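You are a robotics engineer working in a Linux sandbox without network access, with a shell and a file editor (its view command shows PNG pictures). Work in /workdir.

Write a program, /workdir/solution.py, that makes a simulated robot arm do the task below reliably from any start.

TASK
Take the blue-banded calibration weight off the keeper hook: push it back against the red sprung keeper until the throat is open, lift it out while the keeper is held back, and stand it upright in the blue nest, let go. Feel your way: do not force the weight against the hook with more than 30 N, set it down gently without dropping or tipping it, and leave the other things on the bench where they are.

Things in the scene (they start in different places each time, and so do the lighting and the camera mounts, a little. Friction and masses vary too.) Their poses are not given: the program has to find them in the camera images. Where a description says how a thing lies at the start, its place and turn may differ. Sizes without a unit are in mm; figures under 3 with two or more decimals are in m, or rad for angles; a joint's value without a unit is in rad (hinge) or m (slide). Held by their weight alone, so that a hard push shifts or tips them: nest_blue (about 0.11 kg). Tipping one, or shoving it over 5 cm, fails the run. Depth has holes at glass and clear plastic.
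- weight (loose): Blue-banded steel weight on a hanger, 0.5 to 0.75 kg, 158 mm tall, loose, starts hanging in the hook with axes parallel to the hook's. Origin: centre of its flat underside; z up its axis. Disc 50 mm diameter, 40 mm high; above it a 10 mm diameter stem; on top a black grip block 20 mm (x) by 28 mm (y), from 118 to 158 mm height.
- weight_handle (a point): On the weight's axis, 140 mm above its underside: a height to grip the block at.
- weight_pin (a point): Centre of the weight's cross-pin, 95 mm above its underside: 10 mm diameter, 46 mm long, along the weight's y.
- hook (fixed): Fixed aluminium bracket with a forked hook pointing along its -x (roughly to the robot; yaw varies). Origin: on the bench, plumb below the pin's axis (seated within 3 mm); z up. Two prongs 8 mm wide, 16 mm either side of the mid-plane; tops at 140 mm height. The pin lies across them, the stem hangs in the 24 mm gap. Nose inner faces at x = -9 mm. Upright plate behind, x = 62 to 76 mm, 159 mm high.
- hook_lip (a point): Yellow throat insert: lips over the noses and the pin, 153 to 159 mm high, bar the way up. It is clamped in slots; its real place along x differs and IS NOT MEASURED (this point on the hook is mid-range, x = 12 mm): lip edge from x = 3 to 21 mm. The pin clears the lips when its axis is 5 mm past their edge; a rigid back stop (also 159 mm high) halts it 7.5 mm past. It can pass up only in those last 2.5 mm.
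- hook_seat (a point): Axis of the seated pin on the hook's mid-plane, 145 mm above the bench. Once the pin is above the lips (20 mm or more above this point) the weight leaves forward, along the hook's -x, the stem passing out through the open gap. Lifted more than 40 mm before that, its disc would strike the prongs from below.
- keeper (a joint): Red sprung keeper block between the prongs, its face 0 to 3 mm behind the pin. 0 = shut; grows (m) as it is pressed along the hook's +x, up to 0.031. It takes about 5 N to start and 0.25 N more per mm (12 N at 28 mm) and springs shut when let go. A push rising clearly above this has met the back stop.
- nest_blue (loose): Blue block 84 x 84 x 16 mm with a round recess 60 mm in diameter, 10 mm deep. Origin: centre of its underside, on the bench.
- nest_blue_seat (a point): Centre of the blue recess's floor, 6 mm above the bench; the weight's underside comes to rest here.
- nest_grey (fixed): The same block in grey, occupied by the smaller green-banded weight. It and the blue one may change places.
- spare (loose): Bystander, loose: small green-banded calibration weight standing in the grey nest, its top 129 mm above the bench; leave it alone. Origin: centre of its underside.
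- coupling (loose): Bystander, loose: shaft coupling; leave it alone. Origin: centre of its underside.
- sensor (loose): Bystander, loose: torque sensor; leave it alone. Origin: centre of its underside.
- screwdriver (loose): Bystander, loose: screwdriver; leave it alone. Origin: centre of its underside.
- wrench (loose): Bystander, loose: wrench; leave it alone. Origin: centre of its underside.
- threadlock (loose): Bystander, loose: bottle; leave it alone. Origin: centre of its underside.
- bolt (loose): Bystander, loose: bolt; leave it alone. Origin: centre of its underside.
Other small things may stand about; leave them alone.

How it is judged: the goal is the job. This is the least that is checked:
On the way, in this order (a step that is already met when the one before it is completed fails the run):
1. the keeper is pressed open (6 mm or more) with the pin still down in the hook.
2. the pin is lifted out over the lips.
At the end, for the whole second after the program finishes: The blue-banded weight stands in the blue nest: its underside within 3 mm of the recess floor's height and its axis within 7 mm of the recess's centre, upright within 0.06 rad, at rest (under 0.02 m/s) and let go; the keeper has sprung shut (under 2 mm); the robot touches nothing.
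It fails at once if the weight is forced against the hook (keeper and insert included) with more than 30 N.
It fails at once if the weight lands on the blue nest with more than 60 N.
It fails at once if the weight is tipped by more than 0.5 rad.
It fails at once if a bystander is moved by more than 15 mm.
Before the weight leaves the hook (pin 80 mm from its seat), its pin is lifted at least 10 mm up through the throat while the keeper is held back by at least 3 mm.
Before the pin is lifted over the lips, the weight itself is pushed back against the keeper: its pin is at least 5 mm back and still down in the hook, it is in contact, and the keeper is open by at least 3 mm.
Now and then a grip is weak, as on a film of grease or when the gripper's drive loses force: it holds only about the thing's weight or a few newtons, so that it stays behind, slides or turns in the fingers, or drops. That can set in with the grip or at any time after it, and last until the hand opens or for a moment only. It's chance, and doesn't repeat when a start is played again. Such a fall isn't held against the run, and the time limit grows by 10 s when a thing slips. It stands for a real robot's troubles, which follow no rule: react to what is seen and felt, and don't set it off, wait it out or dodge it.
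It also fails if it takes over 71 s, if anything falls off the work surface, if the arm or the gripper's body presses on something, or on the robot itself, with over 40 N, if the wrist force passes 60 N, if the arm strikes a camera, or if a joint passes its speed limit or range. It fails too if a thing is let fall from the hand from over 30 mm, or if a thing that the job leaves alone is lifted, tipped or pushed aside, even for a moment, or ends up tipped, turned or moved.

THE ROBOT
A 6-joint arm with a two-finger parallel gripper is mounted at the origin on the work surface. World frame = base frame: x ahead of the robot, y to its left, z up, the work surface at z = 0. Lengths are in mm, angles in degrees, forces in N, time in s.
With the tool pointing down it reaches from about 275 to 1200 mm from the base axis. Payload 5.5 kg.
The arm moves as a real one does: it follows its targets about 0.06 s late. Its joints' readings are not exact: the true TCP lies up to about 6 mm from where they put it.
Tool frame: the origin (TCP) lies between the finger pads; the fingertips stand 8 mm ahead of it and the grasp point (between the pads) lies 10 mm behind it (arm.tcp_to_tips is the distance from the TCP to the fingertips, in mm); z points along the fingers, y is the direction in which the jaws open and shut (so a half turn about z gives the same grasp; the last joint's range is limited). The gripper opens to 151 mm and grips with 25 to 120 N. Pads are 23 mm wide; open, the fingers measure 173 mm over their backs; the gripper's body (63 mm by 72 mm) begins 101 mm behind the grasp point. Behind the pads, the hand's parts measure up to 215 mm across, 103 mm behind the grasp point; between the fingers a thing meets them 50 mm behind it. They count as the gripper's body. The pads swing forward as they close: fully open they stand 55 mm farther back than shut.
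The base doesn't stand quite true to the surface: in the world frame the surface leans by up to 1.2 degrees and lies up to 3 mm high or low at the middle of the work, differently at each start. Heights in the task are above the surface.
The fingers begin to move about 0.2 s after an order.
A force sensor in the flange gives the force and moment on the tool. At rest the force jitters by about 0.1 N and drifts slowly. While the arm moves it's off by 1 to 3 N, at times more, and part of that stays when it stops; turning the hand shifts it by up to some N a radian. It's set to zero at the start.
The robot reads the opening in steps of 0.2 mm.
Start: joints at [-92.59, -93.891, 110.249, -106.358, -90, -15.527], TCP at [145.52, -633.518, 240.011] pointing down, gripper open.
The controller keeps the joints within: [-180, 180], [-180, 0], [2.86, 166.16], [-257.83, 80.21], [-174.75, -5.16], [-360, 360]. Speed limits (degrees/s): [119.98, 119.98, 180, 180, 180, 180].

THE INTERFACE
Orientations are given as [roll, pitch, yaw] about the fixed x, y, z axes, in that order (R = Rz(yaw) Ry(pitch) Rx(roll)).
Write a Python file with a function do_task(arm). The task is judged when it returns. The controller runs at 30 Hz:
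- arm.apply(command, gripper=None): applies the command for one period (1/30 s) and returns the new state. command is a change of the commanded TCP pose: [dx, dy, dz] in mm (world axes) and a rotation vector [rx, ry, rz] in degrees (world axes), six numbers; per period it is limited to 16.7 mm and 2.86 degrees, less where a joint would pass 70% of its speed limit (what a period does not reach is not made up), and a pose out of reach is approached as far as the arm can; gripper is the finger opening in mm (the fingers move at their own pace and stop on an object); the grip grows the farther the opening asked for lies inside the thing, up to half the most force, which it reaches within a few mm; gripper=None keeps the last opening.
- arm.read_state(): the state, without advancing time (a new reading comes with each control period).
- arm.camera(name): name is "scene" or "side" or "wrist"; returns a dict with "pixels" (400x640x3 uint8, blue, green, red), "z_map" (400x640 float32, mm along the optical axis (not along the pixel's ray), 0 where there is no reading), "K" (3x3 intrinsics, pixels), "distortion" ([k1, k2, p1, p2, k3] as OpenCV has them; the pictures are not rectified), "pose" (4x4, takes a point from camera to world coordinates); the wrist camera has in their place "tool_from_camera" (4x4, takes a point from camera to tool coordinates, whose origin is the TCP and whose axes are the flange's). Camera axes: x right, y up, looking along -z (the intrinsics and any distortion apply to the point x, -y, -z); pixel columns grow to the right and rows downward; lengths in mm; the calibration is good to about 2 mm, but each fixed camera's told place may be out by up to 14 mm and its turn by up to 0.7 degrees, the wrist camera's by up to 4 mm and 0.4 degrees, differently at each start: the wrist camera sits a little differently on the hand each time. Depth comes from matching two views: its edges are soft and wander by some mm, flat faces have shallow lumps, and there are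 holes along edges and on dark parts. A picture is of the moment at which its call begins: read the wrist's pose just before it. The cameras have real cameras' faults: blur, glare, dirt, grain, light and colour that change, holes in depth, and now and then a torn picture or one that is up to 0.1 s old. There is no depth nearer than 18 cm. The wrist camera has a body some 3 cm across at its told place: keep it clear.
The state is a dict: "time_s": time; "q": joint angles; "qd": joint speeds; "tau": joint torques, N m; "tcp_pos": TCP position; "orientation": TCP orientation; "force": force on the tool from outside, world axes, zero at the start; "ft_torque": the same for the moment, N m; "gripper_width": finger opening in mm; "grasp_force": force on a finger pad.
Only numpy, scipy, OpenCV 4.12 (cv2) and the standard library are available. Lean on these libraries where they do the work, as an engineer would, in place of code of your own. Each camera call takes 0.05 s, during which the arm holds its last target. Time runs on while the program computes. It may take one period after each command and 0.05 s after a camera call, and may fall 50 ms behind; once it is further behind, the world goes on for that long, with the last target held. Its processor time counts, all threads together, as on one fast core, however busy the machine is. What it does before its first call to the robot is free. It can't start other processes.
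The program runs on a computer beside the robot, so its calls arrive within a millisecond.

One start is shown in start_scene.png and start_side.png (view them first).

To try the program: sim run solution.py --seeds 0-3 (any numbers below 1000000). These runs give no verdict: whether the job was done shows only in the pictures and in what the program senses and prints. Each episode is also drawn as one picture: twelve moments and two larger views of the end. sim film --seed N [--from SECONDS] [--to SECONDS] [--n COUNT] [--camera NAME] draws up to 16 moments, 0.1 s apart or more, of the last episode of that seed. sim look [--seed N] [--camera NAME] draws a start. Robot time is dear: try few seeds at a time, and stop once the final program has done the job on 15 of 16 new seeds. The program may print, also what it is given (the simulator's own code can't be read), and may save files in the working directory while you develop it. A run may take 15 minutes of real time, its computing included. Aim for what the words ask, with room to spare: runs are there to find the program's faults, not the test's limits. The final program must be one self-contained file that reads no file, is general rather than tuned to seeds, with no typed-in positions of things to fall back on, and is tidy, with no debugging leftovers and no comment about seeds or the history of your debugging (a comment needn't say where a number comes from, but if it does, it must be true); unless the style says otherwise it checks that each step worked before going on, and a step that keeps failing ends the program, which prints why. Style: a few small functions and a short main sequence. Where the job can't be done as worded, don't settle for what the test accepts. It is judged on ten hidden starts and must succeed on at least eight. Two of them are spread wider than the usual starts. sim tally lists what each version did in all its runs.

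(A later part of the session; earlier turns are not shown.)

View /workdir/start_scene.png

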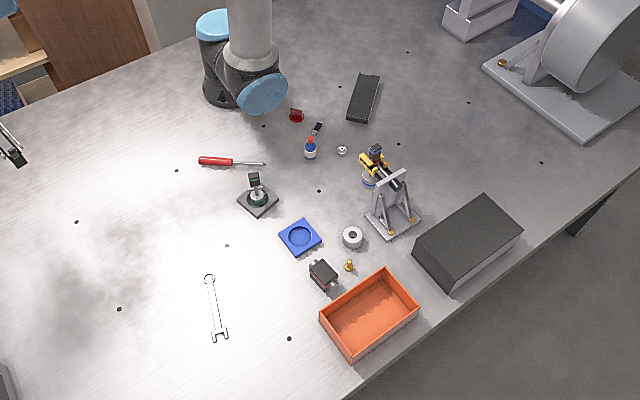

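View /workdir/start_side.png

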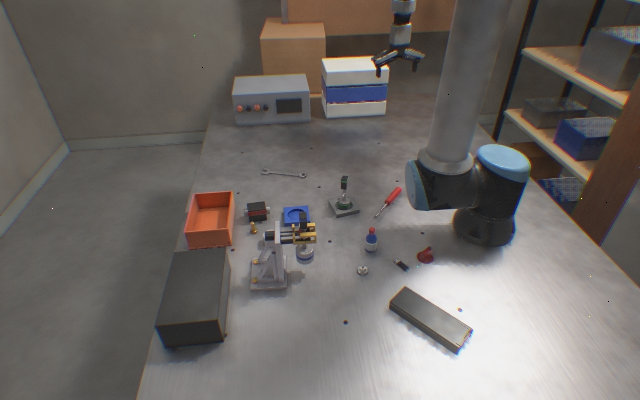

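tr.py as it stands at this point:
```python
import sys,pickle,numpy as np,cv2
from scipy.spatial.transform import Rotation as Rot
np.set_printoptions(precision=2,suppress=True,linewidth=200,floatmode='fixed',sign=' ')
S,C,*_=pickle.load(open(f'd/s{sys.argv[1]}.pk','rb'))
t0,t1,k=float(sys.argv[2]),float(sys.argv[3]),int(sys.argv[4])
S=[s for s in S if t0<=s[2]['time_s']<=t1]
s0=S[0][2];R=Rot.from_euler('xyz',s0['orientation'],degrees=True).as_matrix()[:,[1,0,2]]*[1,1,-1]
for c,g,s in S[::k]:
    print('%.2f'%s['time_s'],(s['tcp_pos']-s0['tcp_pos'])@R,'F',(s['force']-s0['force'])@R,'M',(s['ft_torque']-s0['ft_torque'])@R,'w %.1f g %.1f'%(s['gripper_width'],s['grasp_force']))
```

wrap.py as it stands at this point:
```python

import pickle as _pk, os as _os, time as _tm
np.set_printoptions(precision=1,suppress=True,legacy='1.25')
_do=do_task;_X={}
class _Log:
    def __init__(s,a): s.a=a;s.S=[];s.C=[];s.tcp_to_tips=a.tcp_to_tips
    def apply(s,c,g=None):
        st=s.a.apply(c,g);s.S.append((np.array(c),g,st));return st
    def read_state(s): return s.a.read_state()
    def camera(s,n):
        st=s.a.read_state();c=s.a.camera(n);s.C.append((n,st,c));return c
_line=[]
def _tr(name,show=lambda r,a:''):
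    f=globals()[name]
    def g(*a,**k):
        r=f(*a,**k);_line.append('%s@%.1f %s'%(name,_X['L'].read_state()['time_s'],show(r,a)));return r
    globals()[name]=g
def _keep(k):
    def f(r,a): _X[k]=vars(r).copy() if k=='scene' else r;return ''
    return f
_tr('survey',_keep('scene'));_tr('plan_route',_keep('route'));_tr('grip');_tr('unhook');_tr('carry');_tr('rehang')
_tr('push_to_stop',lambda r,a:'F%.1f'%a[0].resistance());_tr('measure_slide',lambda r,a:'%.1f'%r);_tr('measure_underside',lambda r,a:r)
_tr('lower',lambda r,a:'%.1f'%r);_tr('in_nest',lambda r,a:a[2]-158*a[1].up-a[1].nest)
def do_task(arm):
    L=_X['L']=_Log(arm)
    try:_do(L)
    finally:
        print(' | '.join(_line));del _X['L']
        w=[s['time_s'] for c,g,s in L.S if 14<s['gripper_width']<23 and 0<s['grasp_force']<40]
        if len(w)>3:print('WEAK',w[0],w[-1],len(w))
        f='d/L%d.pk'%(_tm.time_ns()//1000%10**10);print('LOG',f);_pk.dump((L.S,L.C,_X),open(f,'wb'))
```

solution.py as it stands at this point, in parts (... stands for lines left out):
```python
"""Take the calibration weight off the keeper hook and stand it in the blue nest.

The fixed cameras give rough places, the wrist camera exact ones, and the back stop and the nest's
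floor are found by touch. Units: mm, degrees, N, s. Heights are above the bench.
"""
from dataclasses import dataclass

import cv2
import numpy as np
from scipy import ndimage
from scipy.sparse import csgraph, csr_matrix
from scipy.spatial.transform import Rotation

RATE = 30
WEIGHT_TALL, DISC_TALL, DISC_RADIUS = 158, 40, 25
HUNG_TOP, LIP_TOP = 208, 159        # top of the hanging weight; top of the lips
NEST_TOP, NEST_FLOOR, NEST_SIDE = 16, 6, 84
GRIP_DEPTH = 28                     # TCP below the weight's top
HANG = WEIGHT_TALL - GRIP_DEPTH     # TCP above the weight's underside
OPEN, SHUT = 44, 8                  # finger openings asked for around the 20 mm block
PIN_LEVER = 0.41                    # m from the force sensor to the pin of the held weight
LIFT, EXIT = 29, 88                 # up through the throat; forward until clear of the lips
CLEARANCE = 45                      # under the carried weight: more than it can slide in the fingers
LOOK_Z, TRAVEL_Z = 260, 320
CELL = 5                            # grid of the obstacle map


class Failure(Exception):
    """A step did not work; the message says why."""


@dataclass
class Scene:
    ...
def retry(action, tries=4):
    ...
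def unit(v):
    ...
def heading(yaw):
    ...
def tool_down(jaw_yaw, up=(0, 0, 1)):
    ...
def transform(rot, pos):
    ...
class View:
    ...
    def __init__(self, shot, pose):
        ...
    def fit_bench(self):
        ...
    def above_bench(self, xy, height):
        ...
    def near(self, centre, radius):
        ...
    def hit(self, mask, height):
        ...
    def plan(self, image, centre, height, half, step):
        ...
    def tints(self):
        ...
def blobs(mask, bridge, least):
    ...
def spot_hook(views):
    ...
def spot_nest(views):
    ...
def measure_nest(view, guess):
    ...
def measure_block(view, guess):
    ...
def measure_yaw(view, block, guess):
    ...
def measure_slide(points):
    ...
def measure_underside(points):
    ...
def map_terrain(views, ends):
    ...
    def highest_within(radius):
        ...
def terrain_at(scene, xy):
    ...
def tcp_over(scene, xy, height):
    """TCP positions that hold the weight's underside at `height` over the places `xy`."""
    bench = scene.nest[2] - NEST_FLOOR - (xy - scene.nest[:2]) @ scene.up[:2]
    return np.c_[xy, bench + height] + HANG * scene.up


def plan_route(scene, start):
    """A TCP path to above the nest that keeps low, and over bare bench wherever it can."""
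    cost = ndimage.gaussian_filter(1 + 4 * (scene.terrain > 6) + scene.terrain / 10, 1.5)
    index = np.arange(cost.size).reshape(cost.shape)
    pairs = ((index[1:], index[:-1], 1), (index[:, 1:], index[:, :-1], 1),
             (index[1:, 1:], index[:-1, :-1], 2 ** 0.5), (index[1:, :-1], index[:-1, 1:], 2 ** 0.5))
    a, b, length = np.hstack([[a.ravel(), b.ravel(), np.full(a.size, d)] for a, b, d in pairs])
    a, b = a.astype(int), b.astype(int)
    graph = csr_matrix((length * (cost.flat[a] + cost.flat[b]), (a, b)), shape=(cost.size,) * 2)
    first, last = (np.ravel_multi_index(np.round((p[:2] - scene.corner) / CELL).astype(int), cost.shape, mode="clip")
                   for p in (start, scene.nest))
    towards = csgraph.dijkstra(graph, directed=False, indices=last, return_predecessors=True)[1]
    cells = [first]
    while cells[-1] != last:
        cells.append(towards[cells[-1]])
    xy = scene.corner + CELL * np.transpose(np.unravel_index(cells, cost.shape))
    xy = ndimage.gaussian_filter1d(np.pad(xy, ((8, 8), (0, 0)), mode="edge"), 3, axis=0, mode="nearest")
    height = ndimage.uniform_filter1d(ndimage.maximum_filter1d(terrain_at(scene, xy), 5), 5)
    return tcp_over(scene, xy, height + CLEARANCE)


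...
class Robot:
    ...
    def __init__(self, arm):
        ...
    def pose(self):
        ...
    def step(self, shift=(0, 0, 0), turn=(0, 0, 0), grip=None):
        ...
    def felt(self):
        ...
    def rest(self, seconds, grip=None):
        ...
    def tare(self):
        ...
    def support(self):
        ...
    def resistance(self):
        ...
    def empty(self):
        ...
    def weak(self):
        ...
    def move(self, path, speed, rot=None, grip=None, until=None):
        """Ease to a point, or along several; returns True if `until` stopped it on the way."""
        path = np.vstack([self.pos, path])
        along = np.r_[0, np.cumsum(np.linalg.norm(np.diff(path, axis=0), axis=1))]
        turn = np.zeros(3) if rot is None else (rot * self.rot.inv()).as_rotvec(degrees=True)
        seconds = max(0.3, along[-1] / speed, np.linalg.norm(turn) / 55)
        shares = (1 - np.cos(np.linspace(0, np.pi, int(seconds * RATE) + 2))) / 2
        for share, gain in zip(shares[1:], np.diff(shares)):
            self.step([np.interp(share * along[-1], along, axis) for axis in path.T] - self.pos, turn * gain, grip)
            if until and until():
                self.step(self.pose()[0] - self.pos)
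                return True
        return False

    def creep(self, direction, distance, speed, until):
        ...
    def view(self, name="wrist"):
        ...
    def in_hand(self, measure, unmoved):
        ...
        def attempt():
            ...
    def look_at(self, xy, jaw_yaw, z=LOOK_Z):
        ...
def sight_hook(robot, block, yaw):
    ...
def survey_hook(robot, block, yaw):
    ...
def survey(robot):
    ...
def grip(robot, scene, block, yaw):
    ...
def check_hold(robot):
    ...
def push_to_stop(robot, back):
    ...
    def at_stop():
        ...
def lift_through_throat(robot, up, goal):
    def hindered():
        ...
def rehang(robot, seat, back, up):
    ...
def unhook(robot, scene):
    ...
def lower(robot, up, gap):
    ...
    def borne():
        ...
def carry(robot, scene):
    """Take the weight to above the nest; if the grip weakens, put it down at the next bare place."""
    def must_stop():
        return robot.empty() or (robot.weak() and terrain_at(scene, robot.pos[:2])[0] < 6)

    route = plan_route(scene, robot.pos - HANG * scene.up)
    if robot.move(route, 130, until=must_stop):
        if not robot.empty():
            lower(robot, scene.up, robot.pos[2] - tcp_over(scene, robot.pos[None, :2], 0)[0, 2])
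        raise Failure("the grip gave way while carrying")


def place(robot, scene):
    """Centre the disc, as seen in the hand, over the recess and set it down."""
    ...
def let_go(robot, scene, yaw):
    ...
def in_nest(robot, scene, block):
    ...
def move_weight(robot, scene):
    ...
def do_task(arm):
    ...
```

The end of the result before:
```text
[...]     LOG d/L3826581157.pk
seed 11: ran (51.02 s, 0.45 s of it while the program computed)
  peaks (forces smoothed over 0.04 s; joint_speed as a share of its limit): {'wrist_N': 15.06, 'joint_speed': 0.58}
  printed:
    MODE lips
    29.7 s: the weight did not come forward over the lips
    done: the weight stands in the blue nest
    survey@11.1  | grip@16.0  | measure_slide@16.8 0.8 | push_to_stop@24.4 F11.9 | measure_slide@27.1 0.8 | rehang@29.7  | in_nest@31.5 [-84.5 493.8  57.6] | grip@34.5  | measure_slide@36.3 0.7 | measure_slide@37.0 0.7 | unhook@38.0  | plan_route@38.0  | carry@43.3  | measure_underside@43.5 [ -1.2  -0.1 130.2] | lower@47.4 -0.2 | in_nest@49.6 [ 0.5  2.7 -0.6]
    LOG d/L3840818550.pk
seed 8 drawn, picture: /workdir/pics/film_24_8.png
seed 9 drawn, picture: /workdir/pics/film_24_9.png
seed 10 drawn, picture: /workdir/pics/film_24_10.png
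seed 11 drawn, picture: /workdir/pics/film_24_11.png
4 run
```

```bash
cd /workdir; python3 tr.py 8 27.4 29.5 1; sim film --seed 8 --from 27.5 --to 29.5 --n 12 --camera side
```

View /workdir/pics/film_24_8.png

```text
27.43 [ 0.00  0.00  0.00] F [ 0.00  0.00  0.00] M [ 0.00  0.00  0.00] w 18.1 g 60.8
27.46 [-0.93 -6.68  0.06] F [-0.06 -0.96 -0.18] M [ 0.00  0.12  0.02] w 18.1 g 60.8
27.49 [ -2.23 -13.31   0.12] F [-0.62 -0.11  1.12] M [-0.01  0.23  0.00] w 18.1 g 60.8
27.52 [ -3.69 -19.92   0.19] F [-0.90 -1.51  0.15] M [ 0.02  0.29  0.02] w 18.1 g 60.8
27.56 [ -5.22 -26.51   0.24] F [-1.01 -0.78  0.27] M [ 0.02  0.32  0.01] w 18.1 g 60.8
27.59 [ -6.77 -33.10   0.25] F [-2.09 -1.00 -0.40] M [ 0.03  0.34  0.01] w 18.1 g 60.8
27.62 [ -8.32 -39.68   0.25] F [-1.11 -0.40  0.15] M [ 0.02  0.34 -0.00] w 18.1 g 60.8
27.66 [ -9.85 -46.24   0.26] F [-1.77 -0.40  0.50] M [ 0.02  0.34  0.00] w 18.1 g 60.8
27.69 [-11.39 -52.79   0.26] F [-1.32 -0.22  0.28] M [ 0.01  0.33 -0.00] w 18.1 g 60.8
27.73 [-12.90 -59.31   0.26] F [-1.47 -0.81  0.32] M [ 0.00  0.33  0.01] w 18.1 g 60.8
27.76 [-14.41 -65.80   0.26] F [-2.05 -0.31 -0.09] M [ 0.00  0.34  0.01] w 18.1 g 60.8
27.79 [-15.91 -72.26   0.27] F [-0.74  0.30  0.19] M [-0.00  0.34 -0.00] w 18.1 g 60.8
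27.82 [-17.40 -78.67   0.27] F [-0.32 -0.54  0.29] M [-0.01  0.34  0.01] w 18.1 g 60.8
27.86 [-18.88 -85.04   0.27] F [-2.06 -1.18  1.07] M [-0.02  0.35  0.01] w 18.1 g 60.8
27.89 [-20.35 -91.35   0.27] F [-2.73 -0.43  5.02] M [ 0.02  0.43  0.01] w 21.8 g 0.0
27.93 [-21.61 -97.70   0.48] F [-1.62 -0.67  6.35] M [ 0.00  0.32  0.00] w 25.4 g 0.0
27.96 [ -22.92 -103.95    0.61] F [-2.53 -0.39  5.82] M [ 0.00  0.33 -0.01] w 25.9 g 0.0
27.99 [ -23.87 -108.63    0.67] F [ -4.79 -17.50   5.61] M [-2.89  0.90  0.02] w 26.1 g 0.0
28.02 [ -23.49 -107.21    0.64] F [-1.07  0.97  5.54] M [ 0.38  0.24  0.02] w 26.1 g 0.0
28.06 [ -23.12 -105.22    0.63] F [-1.17  1.04  5.29] M [ 0.38  0.27  0.01] w 26.1 g 0.0
28.09 [ -22.99 -104.38    0.62] F [-1.55 -0.57  5.42] M [ 0.17  0.31  0.00] w 26.1 g 0.0
28.12 [ -22.94 -104.09    0.61] F [-1.73 -1.28  5.29] M [ 0.08  0.32  0.01] w 26.1 g 0.0
28.16 [ -22.92 -103.98    0.62] F [-1.78 -1.43  5.14] M [ 0.05  0.32  0.01] w 22.2 g 0.0
28.19 [ -22.91 -103.95    0.62] F [-1.87 -1.55  5.33] M [ 0.03  0.32  0.01] w 17.0 g 0.0
28.23 [ -22.91 -103.93    0.62] F [-2.06 -1.51  5.32] M [ 0.02  0.33  0.01] w 11.7 g 0.0
28.26 [ -22.91 -103.92    0.62] F [-1.88 -1.42  5.40] M [ 0.03  0.33  0.00] w 8.4 g 0.0
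28.29 [ -22.91 -103.92    0.62] F [-1.89 -1.40  5.40] M [ 0.03  0.34  0.00] w 8.1 g 0.0
28.32 [ -22.90 -103.92    0.61] F [-1.88 -1.61  5.42] M [ 0.03  0.34  0.01] w 8.0 g 0.0
28.36 [ -22.90 -103.92    0.58] F [-2.15 -1.61  5.38] M [ 0.01  0.34 -0.00] w 8.0 g 0.0
28.39 [ -22.90 -103.90    0.56] F [-2.20 -1.24  5.66] M [ 0.03  0.33 -0.00] w 8.0 g 0.0
28.43 [ -22.86 -103.90    0.46] F [-1.87 -1.77  5.19] M [ 0.02  0.32  0.01] w 8.0 g 0.0
28.46 [ -22.88 -103.89    0.35] F [-1.99 -1.83  5.45] M [ 0.03  0.34  0.01] w 8.0 g 0.0
28.49 [ -22.90 -103.88    0.31] F [-2.01 -2.06  5.34] M [ 0.02  0.34  0.01] w 8.0 g 0.0
28.52 [ -22.90 -103.88    0.30] F [-1.94 -1.99  5.42] M [ 0.03  0.34  0.00] w 8.0 g 0.0
28.56 [ -22.89 -103.88    0.31] F [-2.01 -2.03  5.51] M [ 0.02  0.33  0.01] w 8.0 g 0.0
28.59 [ -22.89 -103.88    0.31] F [-1.68 -1.91  5.49] M [ 0.02  0.33  0.01] w 8.0 g 0.0
28.62 [ -22.89 -103.88    0.31] F [-1.87 -1.85  5.85] M [ 0.03  0.33  0.01] w 11.9 g 0.0
28.66 [ -22.89 -103.88    0.31] F [-1.99 -1.84  5.63] M [ 0.02  0.34  0.01] w 17.0 g 0.0
28.69 [ -22.89 -103.88    0.32] F [-1.88 -1.77  5.52] M [ 0.02  0.34  0.01] w 22.3 g 0.0
28.73 [ -22.89 -103.88    0.32] F [-2.10 -1.82  5.62] M [ 0.03  0.34  0.01] w 27.6 g 0.0
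28.76 [ -22.89 -103.88    0.32] F [-1.89 -1.76  5.51] M [ 0.02  0.34  0.01] w 32.9 g 0.0
28.79 [ -22.89 -103.88    0.31] F [-1.84 -1.89  5.68] M [ 0.03  0.34  0.01] w 38.4 g 0.0
28.82 [ -22.89 -103.88    0.32] F [-1.86 -1.81  5.61] M [ 0.03  0.34  0.01] w 43.1 g 0.0
28.86 [ -22.89 -103.88    0.32] F [-1.82 -1.82  5.63] M [ 0.02  0.34  0.01] w 43.8 g 0.0
28.89 [ -22.88 -103.88    0.32] F [-1.85 -1.88  5.60] M [ 0.03  0.34  0.01] w 44.0 g 0.0
28.93 [ -22.89 -103.89    0.32] F [-1.83 -1.82  5.29] M [ 0.02  0.33  0.01] w 44.0 g 0.0
28.96 [ -22.88 -103.88    0.32] F [-1.95 -1.82  5.46] M [ 0.02  0.33  0.00] w 44.0 g 0.0
28.99 [ -22.89 -103.88    0.32] F [-1.97 -1.90  5.54] M [ 0.02  0.33  0.00] w 44.0 g 0.0
29.02 [ -22.89 -103.88    0.32] F [-1.98 -1.96  5.54] M [ 0.02  0.35  0.01] w 44.0 g 0.0
29.06 [ -22.89 -103.88    0.32] F [-1.93 -1.75  5.44] M [ 0.02  0.33  0.01] w 44.0 g 0.0
29.09 [ -22.89 -103.88    0.32] F [-1.91 -1.70  5.54] M [ 0.03  0.33  0.01] w 44.0 g 0.0
29.12 [ -22.91 -103.87    0.38] F [-1.99 -1.91  4.78] M [ 0.02  0.32  0.01] w 44.0 g 0.0
29.16 [ -23.04 -103.81    0.85] F [-1.93 -2.02  3.63] M [ 0.01  0.32  0.01] w 44.0 g 0.0
29.19 [ -23.20 -103.73    2.32] F [-1.68 -0.85  2.47] M [ 0.03  0.34  0.01] w 44.0 g 0.0
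29.23 [ -23.34 -103.67    5.14] F [-1.99 -1.08  2.65] M [ 0.03  0.34 -0.00] w 44.0 g 0.0
29.26 [ -23.41 -103.63    9.32] F [-1.26 -1.08  2.77] M [ 0.03  0.33  0.01] w 44.0 g 0.0
29.29 [ -23.40 -103.63   14.72] F [-1.47 -0.36  2.39] M [ 0.05  0.31  0.00] w 44.0 g 0.0
29.32 [ -23.35 -103.66   21.09] F [-1.22 -0.87  2.42] M [ 0.04  0.32  0.01] w 44.0 g 0.0
29.36 [ -23.27 -103.69   28.19] F [-1.44 -1.11  3.05] M [ 0.04  0.31  0.01] w 44.0 g 0.0
29.39 [ -23.17 -103.74   35.71] F [-2.10 -2.13  4.65] M [ 0.03  0.32  0.02] w 44.0 g 0.0
29.43 [ -23.07 -103.78   43.37] F [-1.97 -1.07  5.35] M [ 0.03  0.32  0.01] w 44.0 g 0.0
29.46 [ -22.97 -103.83   50.87] F [-1.60 -1.74  6.10] M [ 0.03  0.32  0.01] w 44.0 g 0.0
29.49 [ -22.87 -103.88   57.90] F [-2.00 -1.44  5.58] M [ 0.04  0.31  0.01] w 44.0 g 0.0
picture: /workdir/pics/part_0_8.png
```

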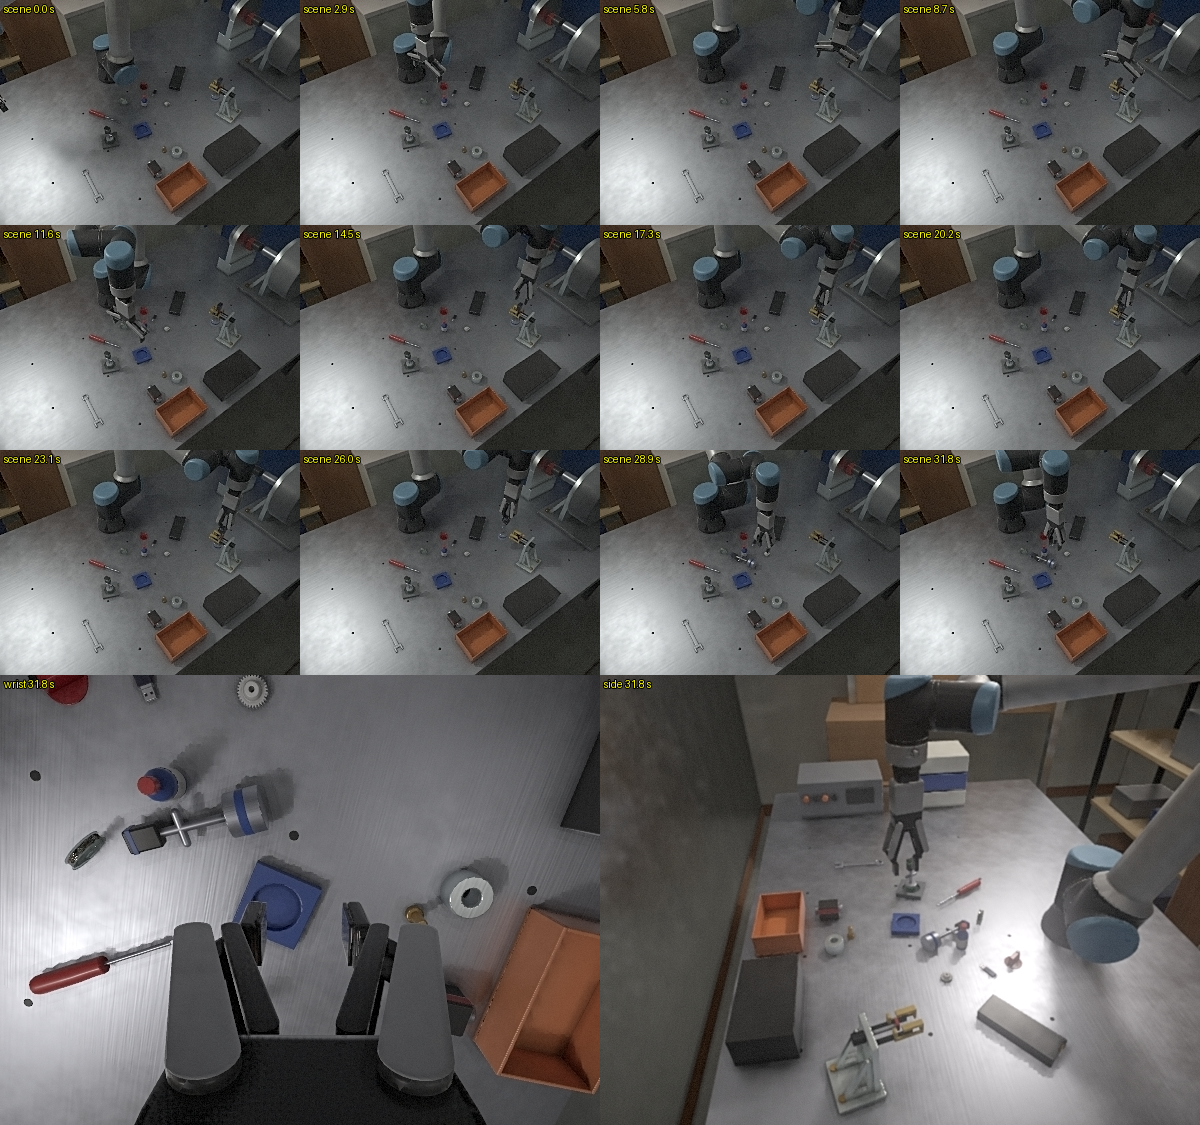

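View /workdir/pics/part_0_8.png

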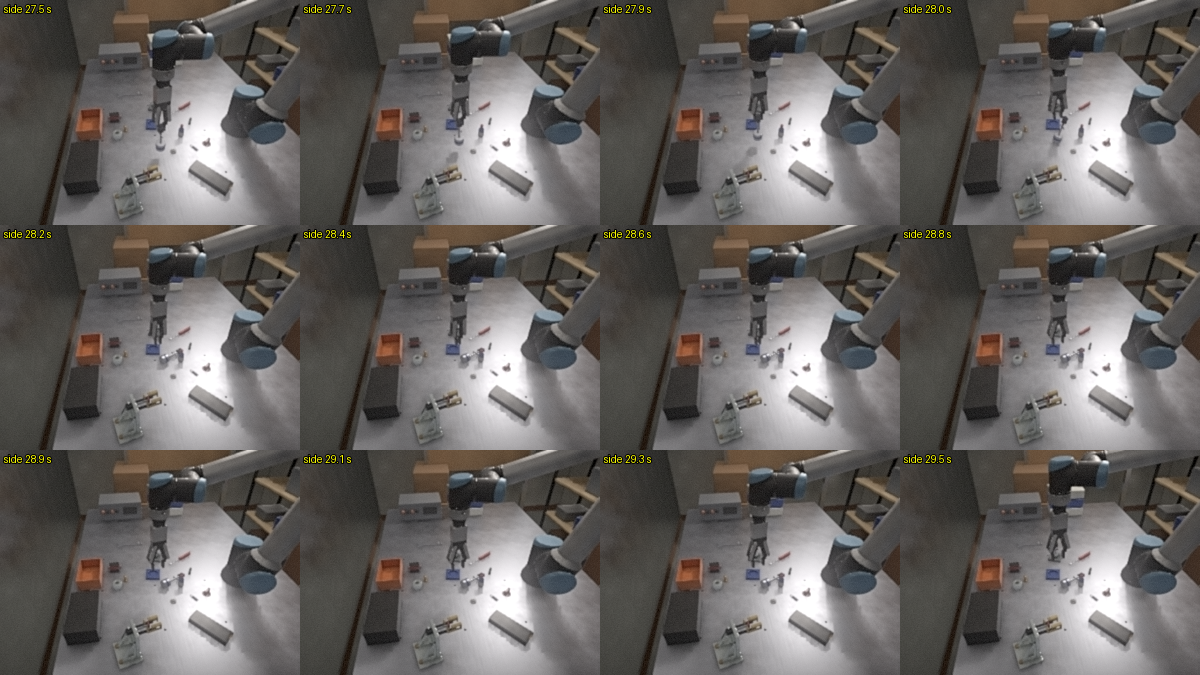

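```bash
cd /workdir; cat > v10.py <<'E'
import solution as S,pickle,numpy as np,cv2
from scipy.spatial.transform import Rotation as Rot
np.set_printoptions(precision=1,suppress=True,linewidth=200)
out=[]
for sd in (8,6,9,11):
    L,C,X=pickle.load(open(f'd/s{sd}.pk','rb'));sc=S.Scene(**X['scene']);V=[]
    for n,s,c in C[4:]:
        if s['gripper_width']<140:break
        R=Rot.from_euler('xyz',s['orientation'],degrees=True);V.append(S.View(c,S.transform(R,s['tcp_pos'])@c['tool_from_camera']))
    H=np.full((130,170),-1.);co=np.array([200,-400])
    for v in V:
        m=(np.indices(v.depth.shape)[0]<220)&(np.hypot(*np.gradient(v.depth))<5)&(v.height>-15)
        c=np.round((v.points[m,:2]-co)/5).astype(int);k=((c>=0)&(c<H.shape)).all(1);np.maximum.at(H,tuple(c[k].T),v.height[m][k].clip(0))
    im=cv2.applyColorMap(np.clip(H*2.5,0,255).astype(np.uint8),cv2.COLORMAP_TURBO);im[H<0]=255
    im=cv2.resize(im,None,fx=5,fy=5,interpolation=0)
    for p in X['route']:cv2.circle(im,(int(p[1]-co[1]+2),int(p[0]-co[0]+2)),1,(255,0,255),-1)
    if sd==8:
        p=[s for _,_,s in L if s['time_s']>27.95][0]['tcp_pos'];print(p,sc.nest);cv2.circle(im,(int(p[1]-co[1]+2),int(p[0]-co[0]+2)),25,(0,255,255),1)
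    out.append(im)
cv2.imwrite('a.png',np.vstack([np.hstack(out[:2]),np.hstack(out[2:])]))
E
python3 v10.py
```

View /workdir/a.png

```text
[500.   58.2 183. ] [500.  -87.3  10.2]
```

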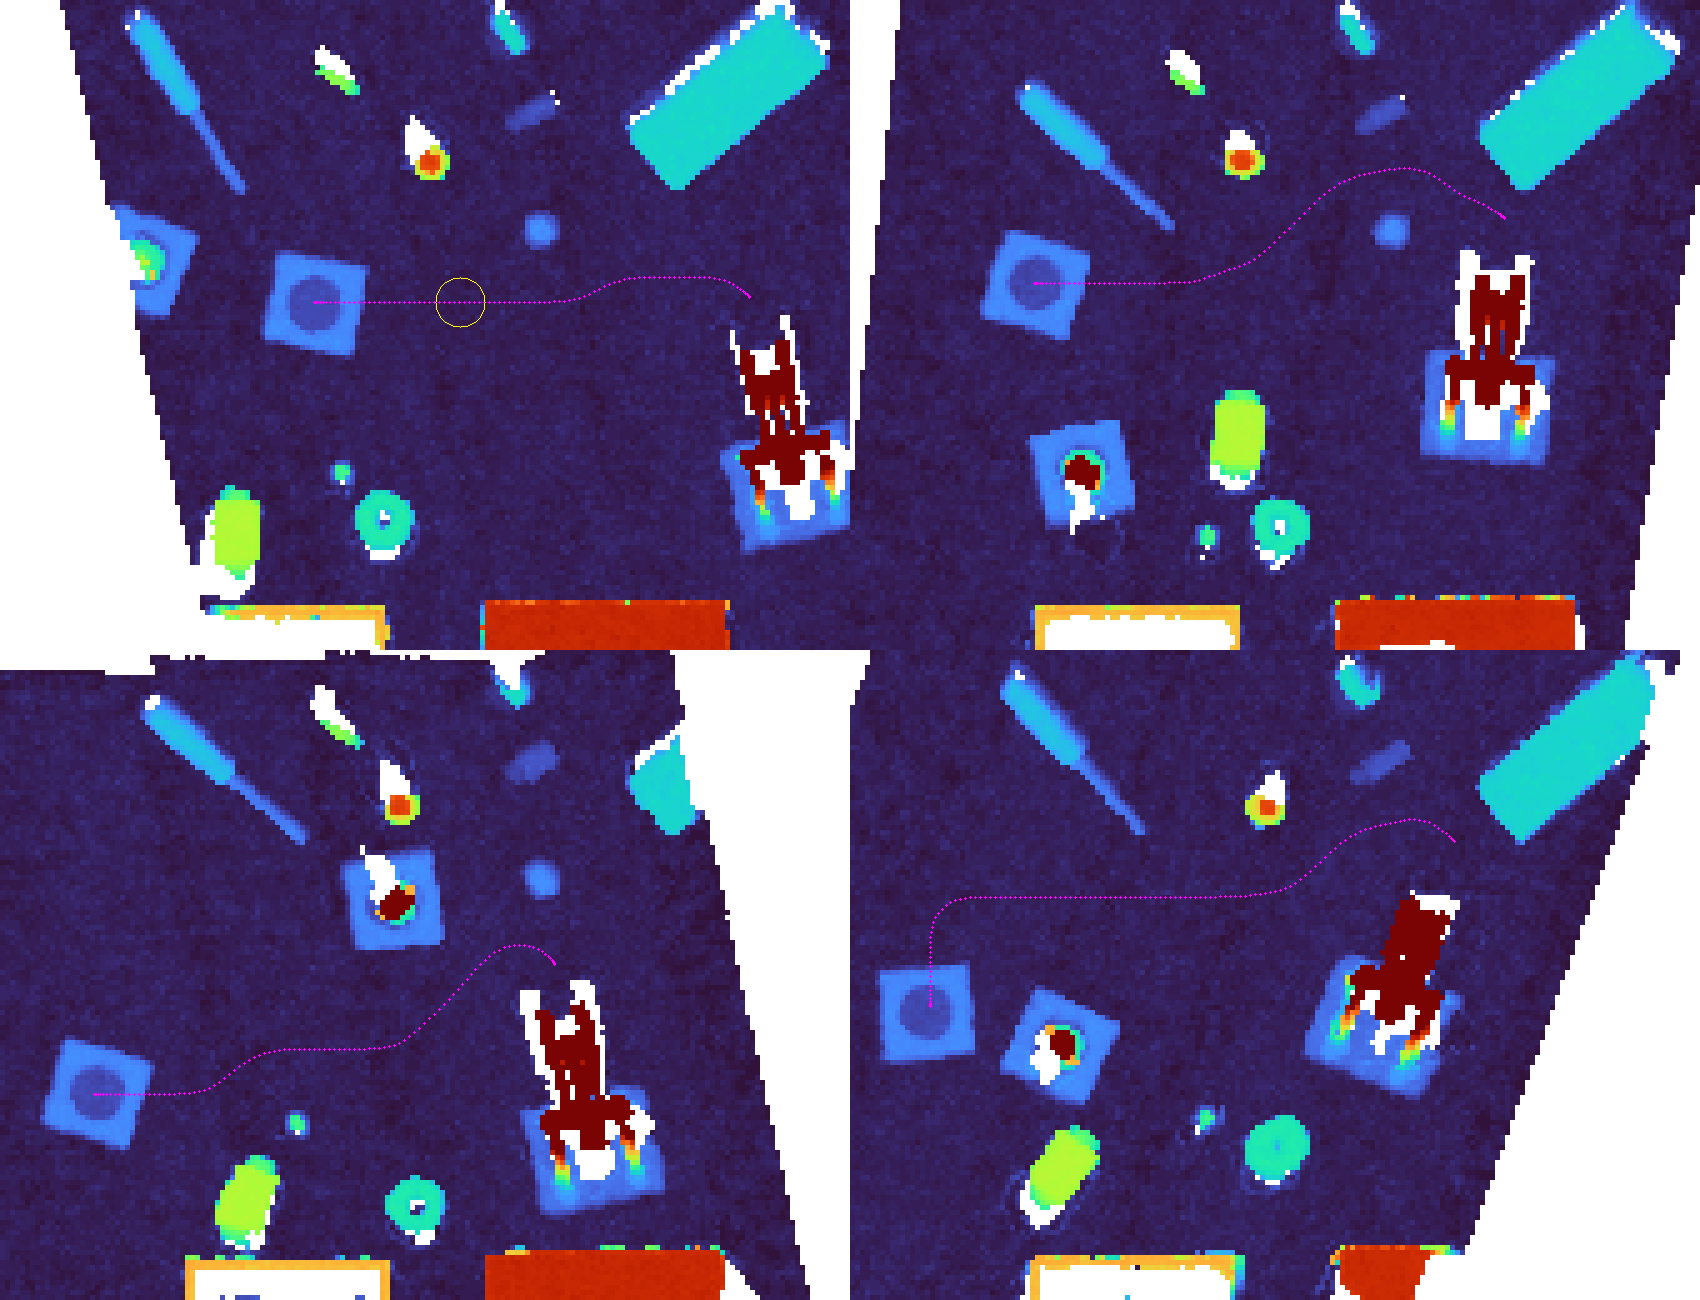

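```bash
cd /workdir; python3 - <<'E'
s=open('solution.py').read()
def rep(a,b):
    global s
    assert s.count(a)==1,a
    s=s.replace(a,b)
rep("CLEARANCE = 45                      # under the carried weight: more than it can slide in the fingers",
    "CLEARANCE = 15                      # under the carried weight: if it slides, it lands while still between the pads")
rep("from dataclasses import dataclass\n","from dataclasses import dataclass\nfrom itertools import count\n")
rep("self.step(self.pose()[0] - self.pos)","self.step(np.clip(self.pose()[0] - self.pos, -2, 2))")
rep('''    bench = scene.nest[2] - NEST_FLOOR - (xy - scene.nest[:2]) @ scene.up[:2]
''','''    bench = np.maximum(*(p[2] - h - (xy - p[:2]) @ scene.up[:2]
                         for p, h in ((scene.nest, NEST_FLOOR), (scene.block, HUNG_TOP))))
''')
a=s.index('    """Take the weight to above the nest;');b=s.index("        if not robot.empty():\n            lower")
s=s[:a]+'''    """Take the weight to above the nest; if the grip weakens, put it down at the next bare place."""
    periods, slide = count(1), 0

    def must_stop():
        nonlocal slide
        unloaded = robot.support() > -2
        if next(periods) % (3 if unloaded else 12) == 0:
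            slide = robot.in_hand(measure_slide, slide)
        bare = terrain_at(scene, robot.pos[:2])[0] < BARE
        return robot.empty() or slide > CLEARANCE or (bare and (robot.weak() or slide > 6))

    if robot.move(plan_route(scene, robot.pos - HANG * scene.up), 90, until=must_stop):
'''+s[b:]
rep("(scene.terrain > 6)","(scene.terrain > BARE)")
rep("CELL = 5                            # grid of the obstacle map\n","CELL, BARE = 5, 6                   # grid of the obstacle map; below this height it is bare bench\n")
rep("lower(robot, scene.up, robot.pos[2] - tcp_over(scene, robot.pos[None, :2], 0)[0, 2])","lower(robot, scene.up, robot.pos[2] - tcp_over(scene, robot.pos[None, :2], slide)[0, 2])")
open('solution.py','w').write(s)
E
sed -i "s/_tr('measure_slide',lambda r,a:'%.1f'%r);/_ms=measure_slide\ndef measure_slide(p):\n    r=_ms(p)\n    if abs(r)>1.8:_line.append('SLIDE%.1f'%r)\n    return r\n/" wrap.py
cat > inj.py <<'E'

# development only: loosen the fingers during the carry
_PLAN=[(21,0,60),(21,1,90),(19.9,1,70),(19.7,0,80)]
_i=0
while True:
    try: _os.mkdir('d/claim%d'%_i);break
    except FileExistsError:_i+=1
_w,_hide,_n=_PLAN[_i%4];print('MODE',_w,_hide,_n)
_F={'n':None,'used':False}
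_c=carry
def carry(*a):
    if not _F['used']:_F['used']=True;_F['n']=_n
    return _c(*a)
_ap=_Log.apply
def _apply(s,c,g=None):
    if _F['n'] is not None:
        _F['n']-=1
        if _F['n']==0:g=_w
        if g==OPEN:_F['n']=None
    st=_ap(s,c,g)
    if _F['n'] is not None and _F['n']<0 and _hide:st=dict(st,grasp_force=60.)
    return st
_Log.apply=_apply
E
bash devi.sh 8,9,11,12
```

```text
seed 8: ran (47.29 s, 0.33 s of it while the program computed)
  peaks (forces smoothed over 0.04 s; joint_speed as a share of its limit): {'wrist_N': 11.04, 'joint_speed': 0.61}
  printed:
    MODE 21 1 90
    32.5 s: the grip gave way while carrying
    done: the weight stands in the blue nest
    survey@11.7  | grip@16.5  | push_to_stop@20.9 F8.1 | unhook@25.6  | plan_route@25.6  | lower@32.5 -8.0 | in_nest@34.8 [ -3.  180.4  -6.3] | grip@37.8  | plan_route@37.8  | carry@40.4  | measure_underside@40.6 [  0.2   0.1 130.5] | lower@43.6 -0.2 | in_nest@45.9 [-0.2  1.7 -0.1]
    WEAK 16.1333 37.5 107
    LOG d/L4029600988.pk
seed 9: stopped at 45.91 s: the program stopped with an error, or used up its computing time (45.91 s, 0.17 s of it while the program computed)
  peaks (forces smoothed over 0.04 s; joint_speed as a share of its limit): {'wrist_N': 10.73, 'joint_speed': 0.53}
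  printed:
    Traceback (most recent call last):
      File "/workdir/dev.py", line 632, in do_task
        f='d/L%d.pk'%(_tm.time_ns()//1000%10**10);print('LOG',f);_pk.dump((L.S,L.C,_X),open(f,'wb'))
                                                                 ~~~~~~~~^^^^^^^^^^^^^^^^^^^^^^^^^^^
    OSError: [Errno 27] File too large
    MODE 19.9 1 70
    29.1 s: the grip gave way while carrying
    done: the weight stands in the blue nest
    survey@11.1  | grip@15.9  | push_to_stop@20.1 F7.7 | unhook@24.8  | plan_route@24.8  | SLIDE18.9 | lower@29.1 -0.9 | in_nest@31.2 [-144.7  417.7   -8.6] | grip@34.2  | plan_route@34.2  | carry@40.4  | measure_underside@40.6 [ -1.5   0.4 130.2] | lower@43.7 -0.2 | in_nest@45.9 [-1.8  2.5 -0.3]
    WEAK 15.575 33.8917 53
    LOG d/L4034263711.pk
seed 11: stopped at 53.05 s: the program stopped with an error, or used up its computing time (53.05 s, 0.2 s of it while the program computed)
  peaks (forces smoothed over 0.04 s; joint_speed as a share of its limit): {'wrist_N': 14.94, 'joint_speed': 0.58}
  printed:
    Traceback (most recent call last):
      File "/workdir/dev.py", line 632, in do_task
        f='d/L%d.pk'%(_tm.time_ns()//1000%10**10);print('LOG',f);_pk.dump((L.S,L.C,_X),open(f,'wb'))
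                                                                 ~~~~~~~~^^^^^^^^^^^^^^^^^^^^^^^^^^^
    OSError: [Errno 27] File too large
    MODE 21 0 60
    35.5 s: the grip gave way while carrying
    done: the weight stands in the blue nest
    survey@11.0  | grip@15.9  | push_to_stop@24.2 F11.9 | unhook@29.8  | plan_route@29.8  | lower@35.5 -8.0 | in_nest@37.8 [-182.9  445.8  -12.1] | grip@40.8  | plan_route@40.8  | carry@47.5  | measure_underside@47.8 [ -1.1   0.1 130.4] | lower@50.8 -0.5 | in_nest@53.0 [ 0.3  3.1 -0.5]
    WEAK 15.5333 40.4833 105
    LOG d/L4038254273.pk
seed 12: stopped at 50.84 s: the program stopped with an error, or used up its computing time (50.84 s, 0.19 s of it while the program computed)
  peaks (forces smoothed over 0.04 s; joint_speed as a share of its limit): {'wrist_N': 14.2, 'joint_speed': 0.58}
  printed:
    Traceback (most recent call last):
      File "/workdir/dev.py", line 632, in do_task
        f='d/L%d.pk'%(_tm.time_ns()//1000%10**10);print('LOG',f);_pk.dump((L.S,L.C,_X),open(f,'wb'))
                                                                 ~~~~~~~~^^^^^^^^^^^^^^^^^^^^^^^^^^^
    OSError: [Errno 27] File too large
    MODE 19.7 0 80
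    34.3 s: the grip gave way while carrying
    done: the weight stands in the blue nest
    survey@10.6  | grip@15.1  | push_to_stop@23.1 F11.6 | unhook@28.6  | plan_route@28.6  | lower@34.3 0.4 | in_nest@36.6 [-286.6  269.3  -13.7] | grip@39.6  | plan_route@39.6  | carry@45.3  | measure_underside@45.6 [ -2.1   0.4 129.6] | lower@48.6 1.0 | in_nest@50.8 [-0.1  1.4  0.4]
    WEAK 14.7417 39.2917 86
    LOG d/L4038328505.pk
seed 8 drawn, picture: /workdir/pics/film_28_8.png
seed 9 drawn, picture: /workdir/pics/film_28_9.png
seed 11 drawn, picture: /workdir/pics/film_28_11.png
seed 12 drawn, picture: /workdir/pics/film_28_12.png
4 run
```

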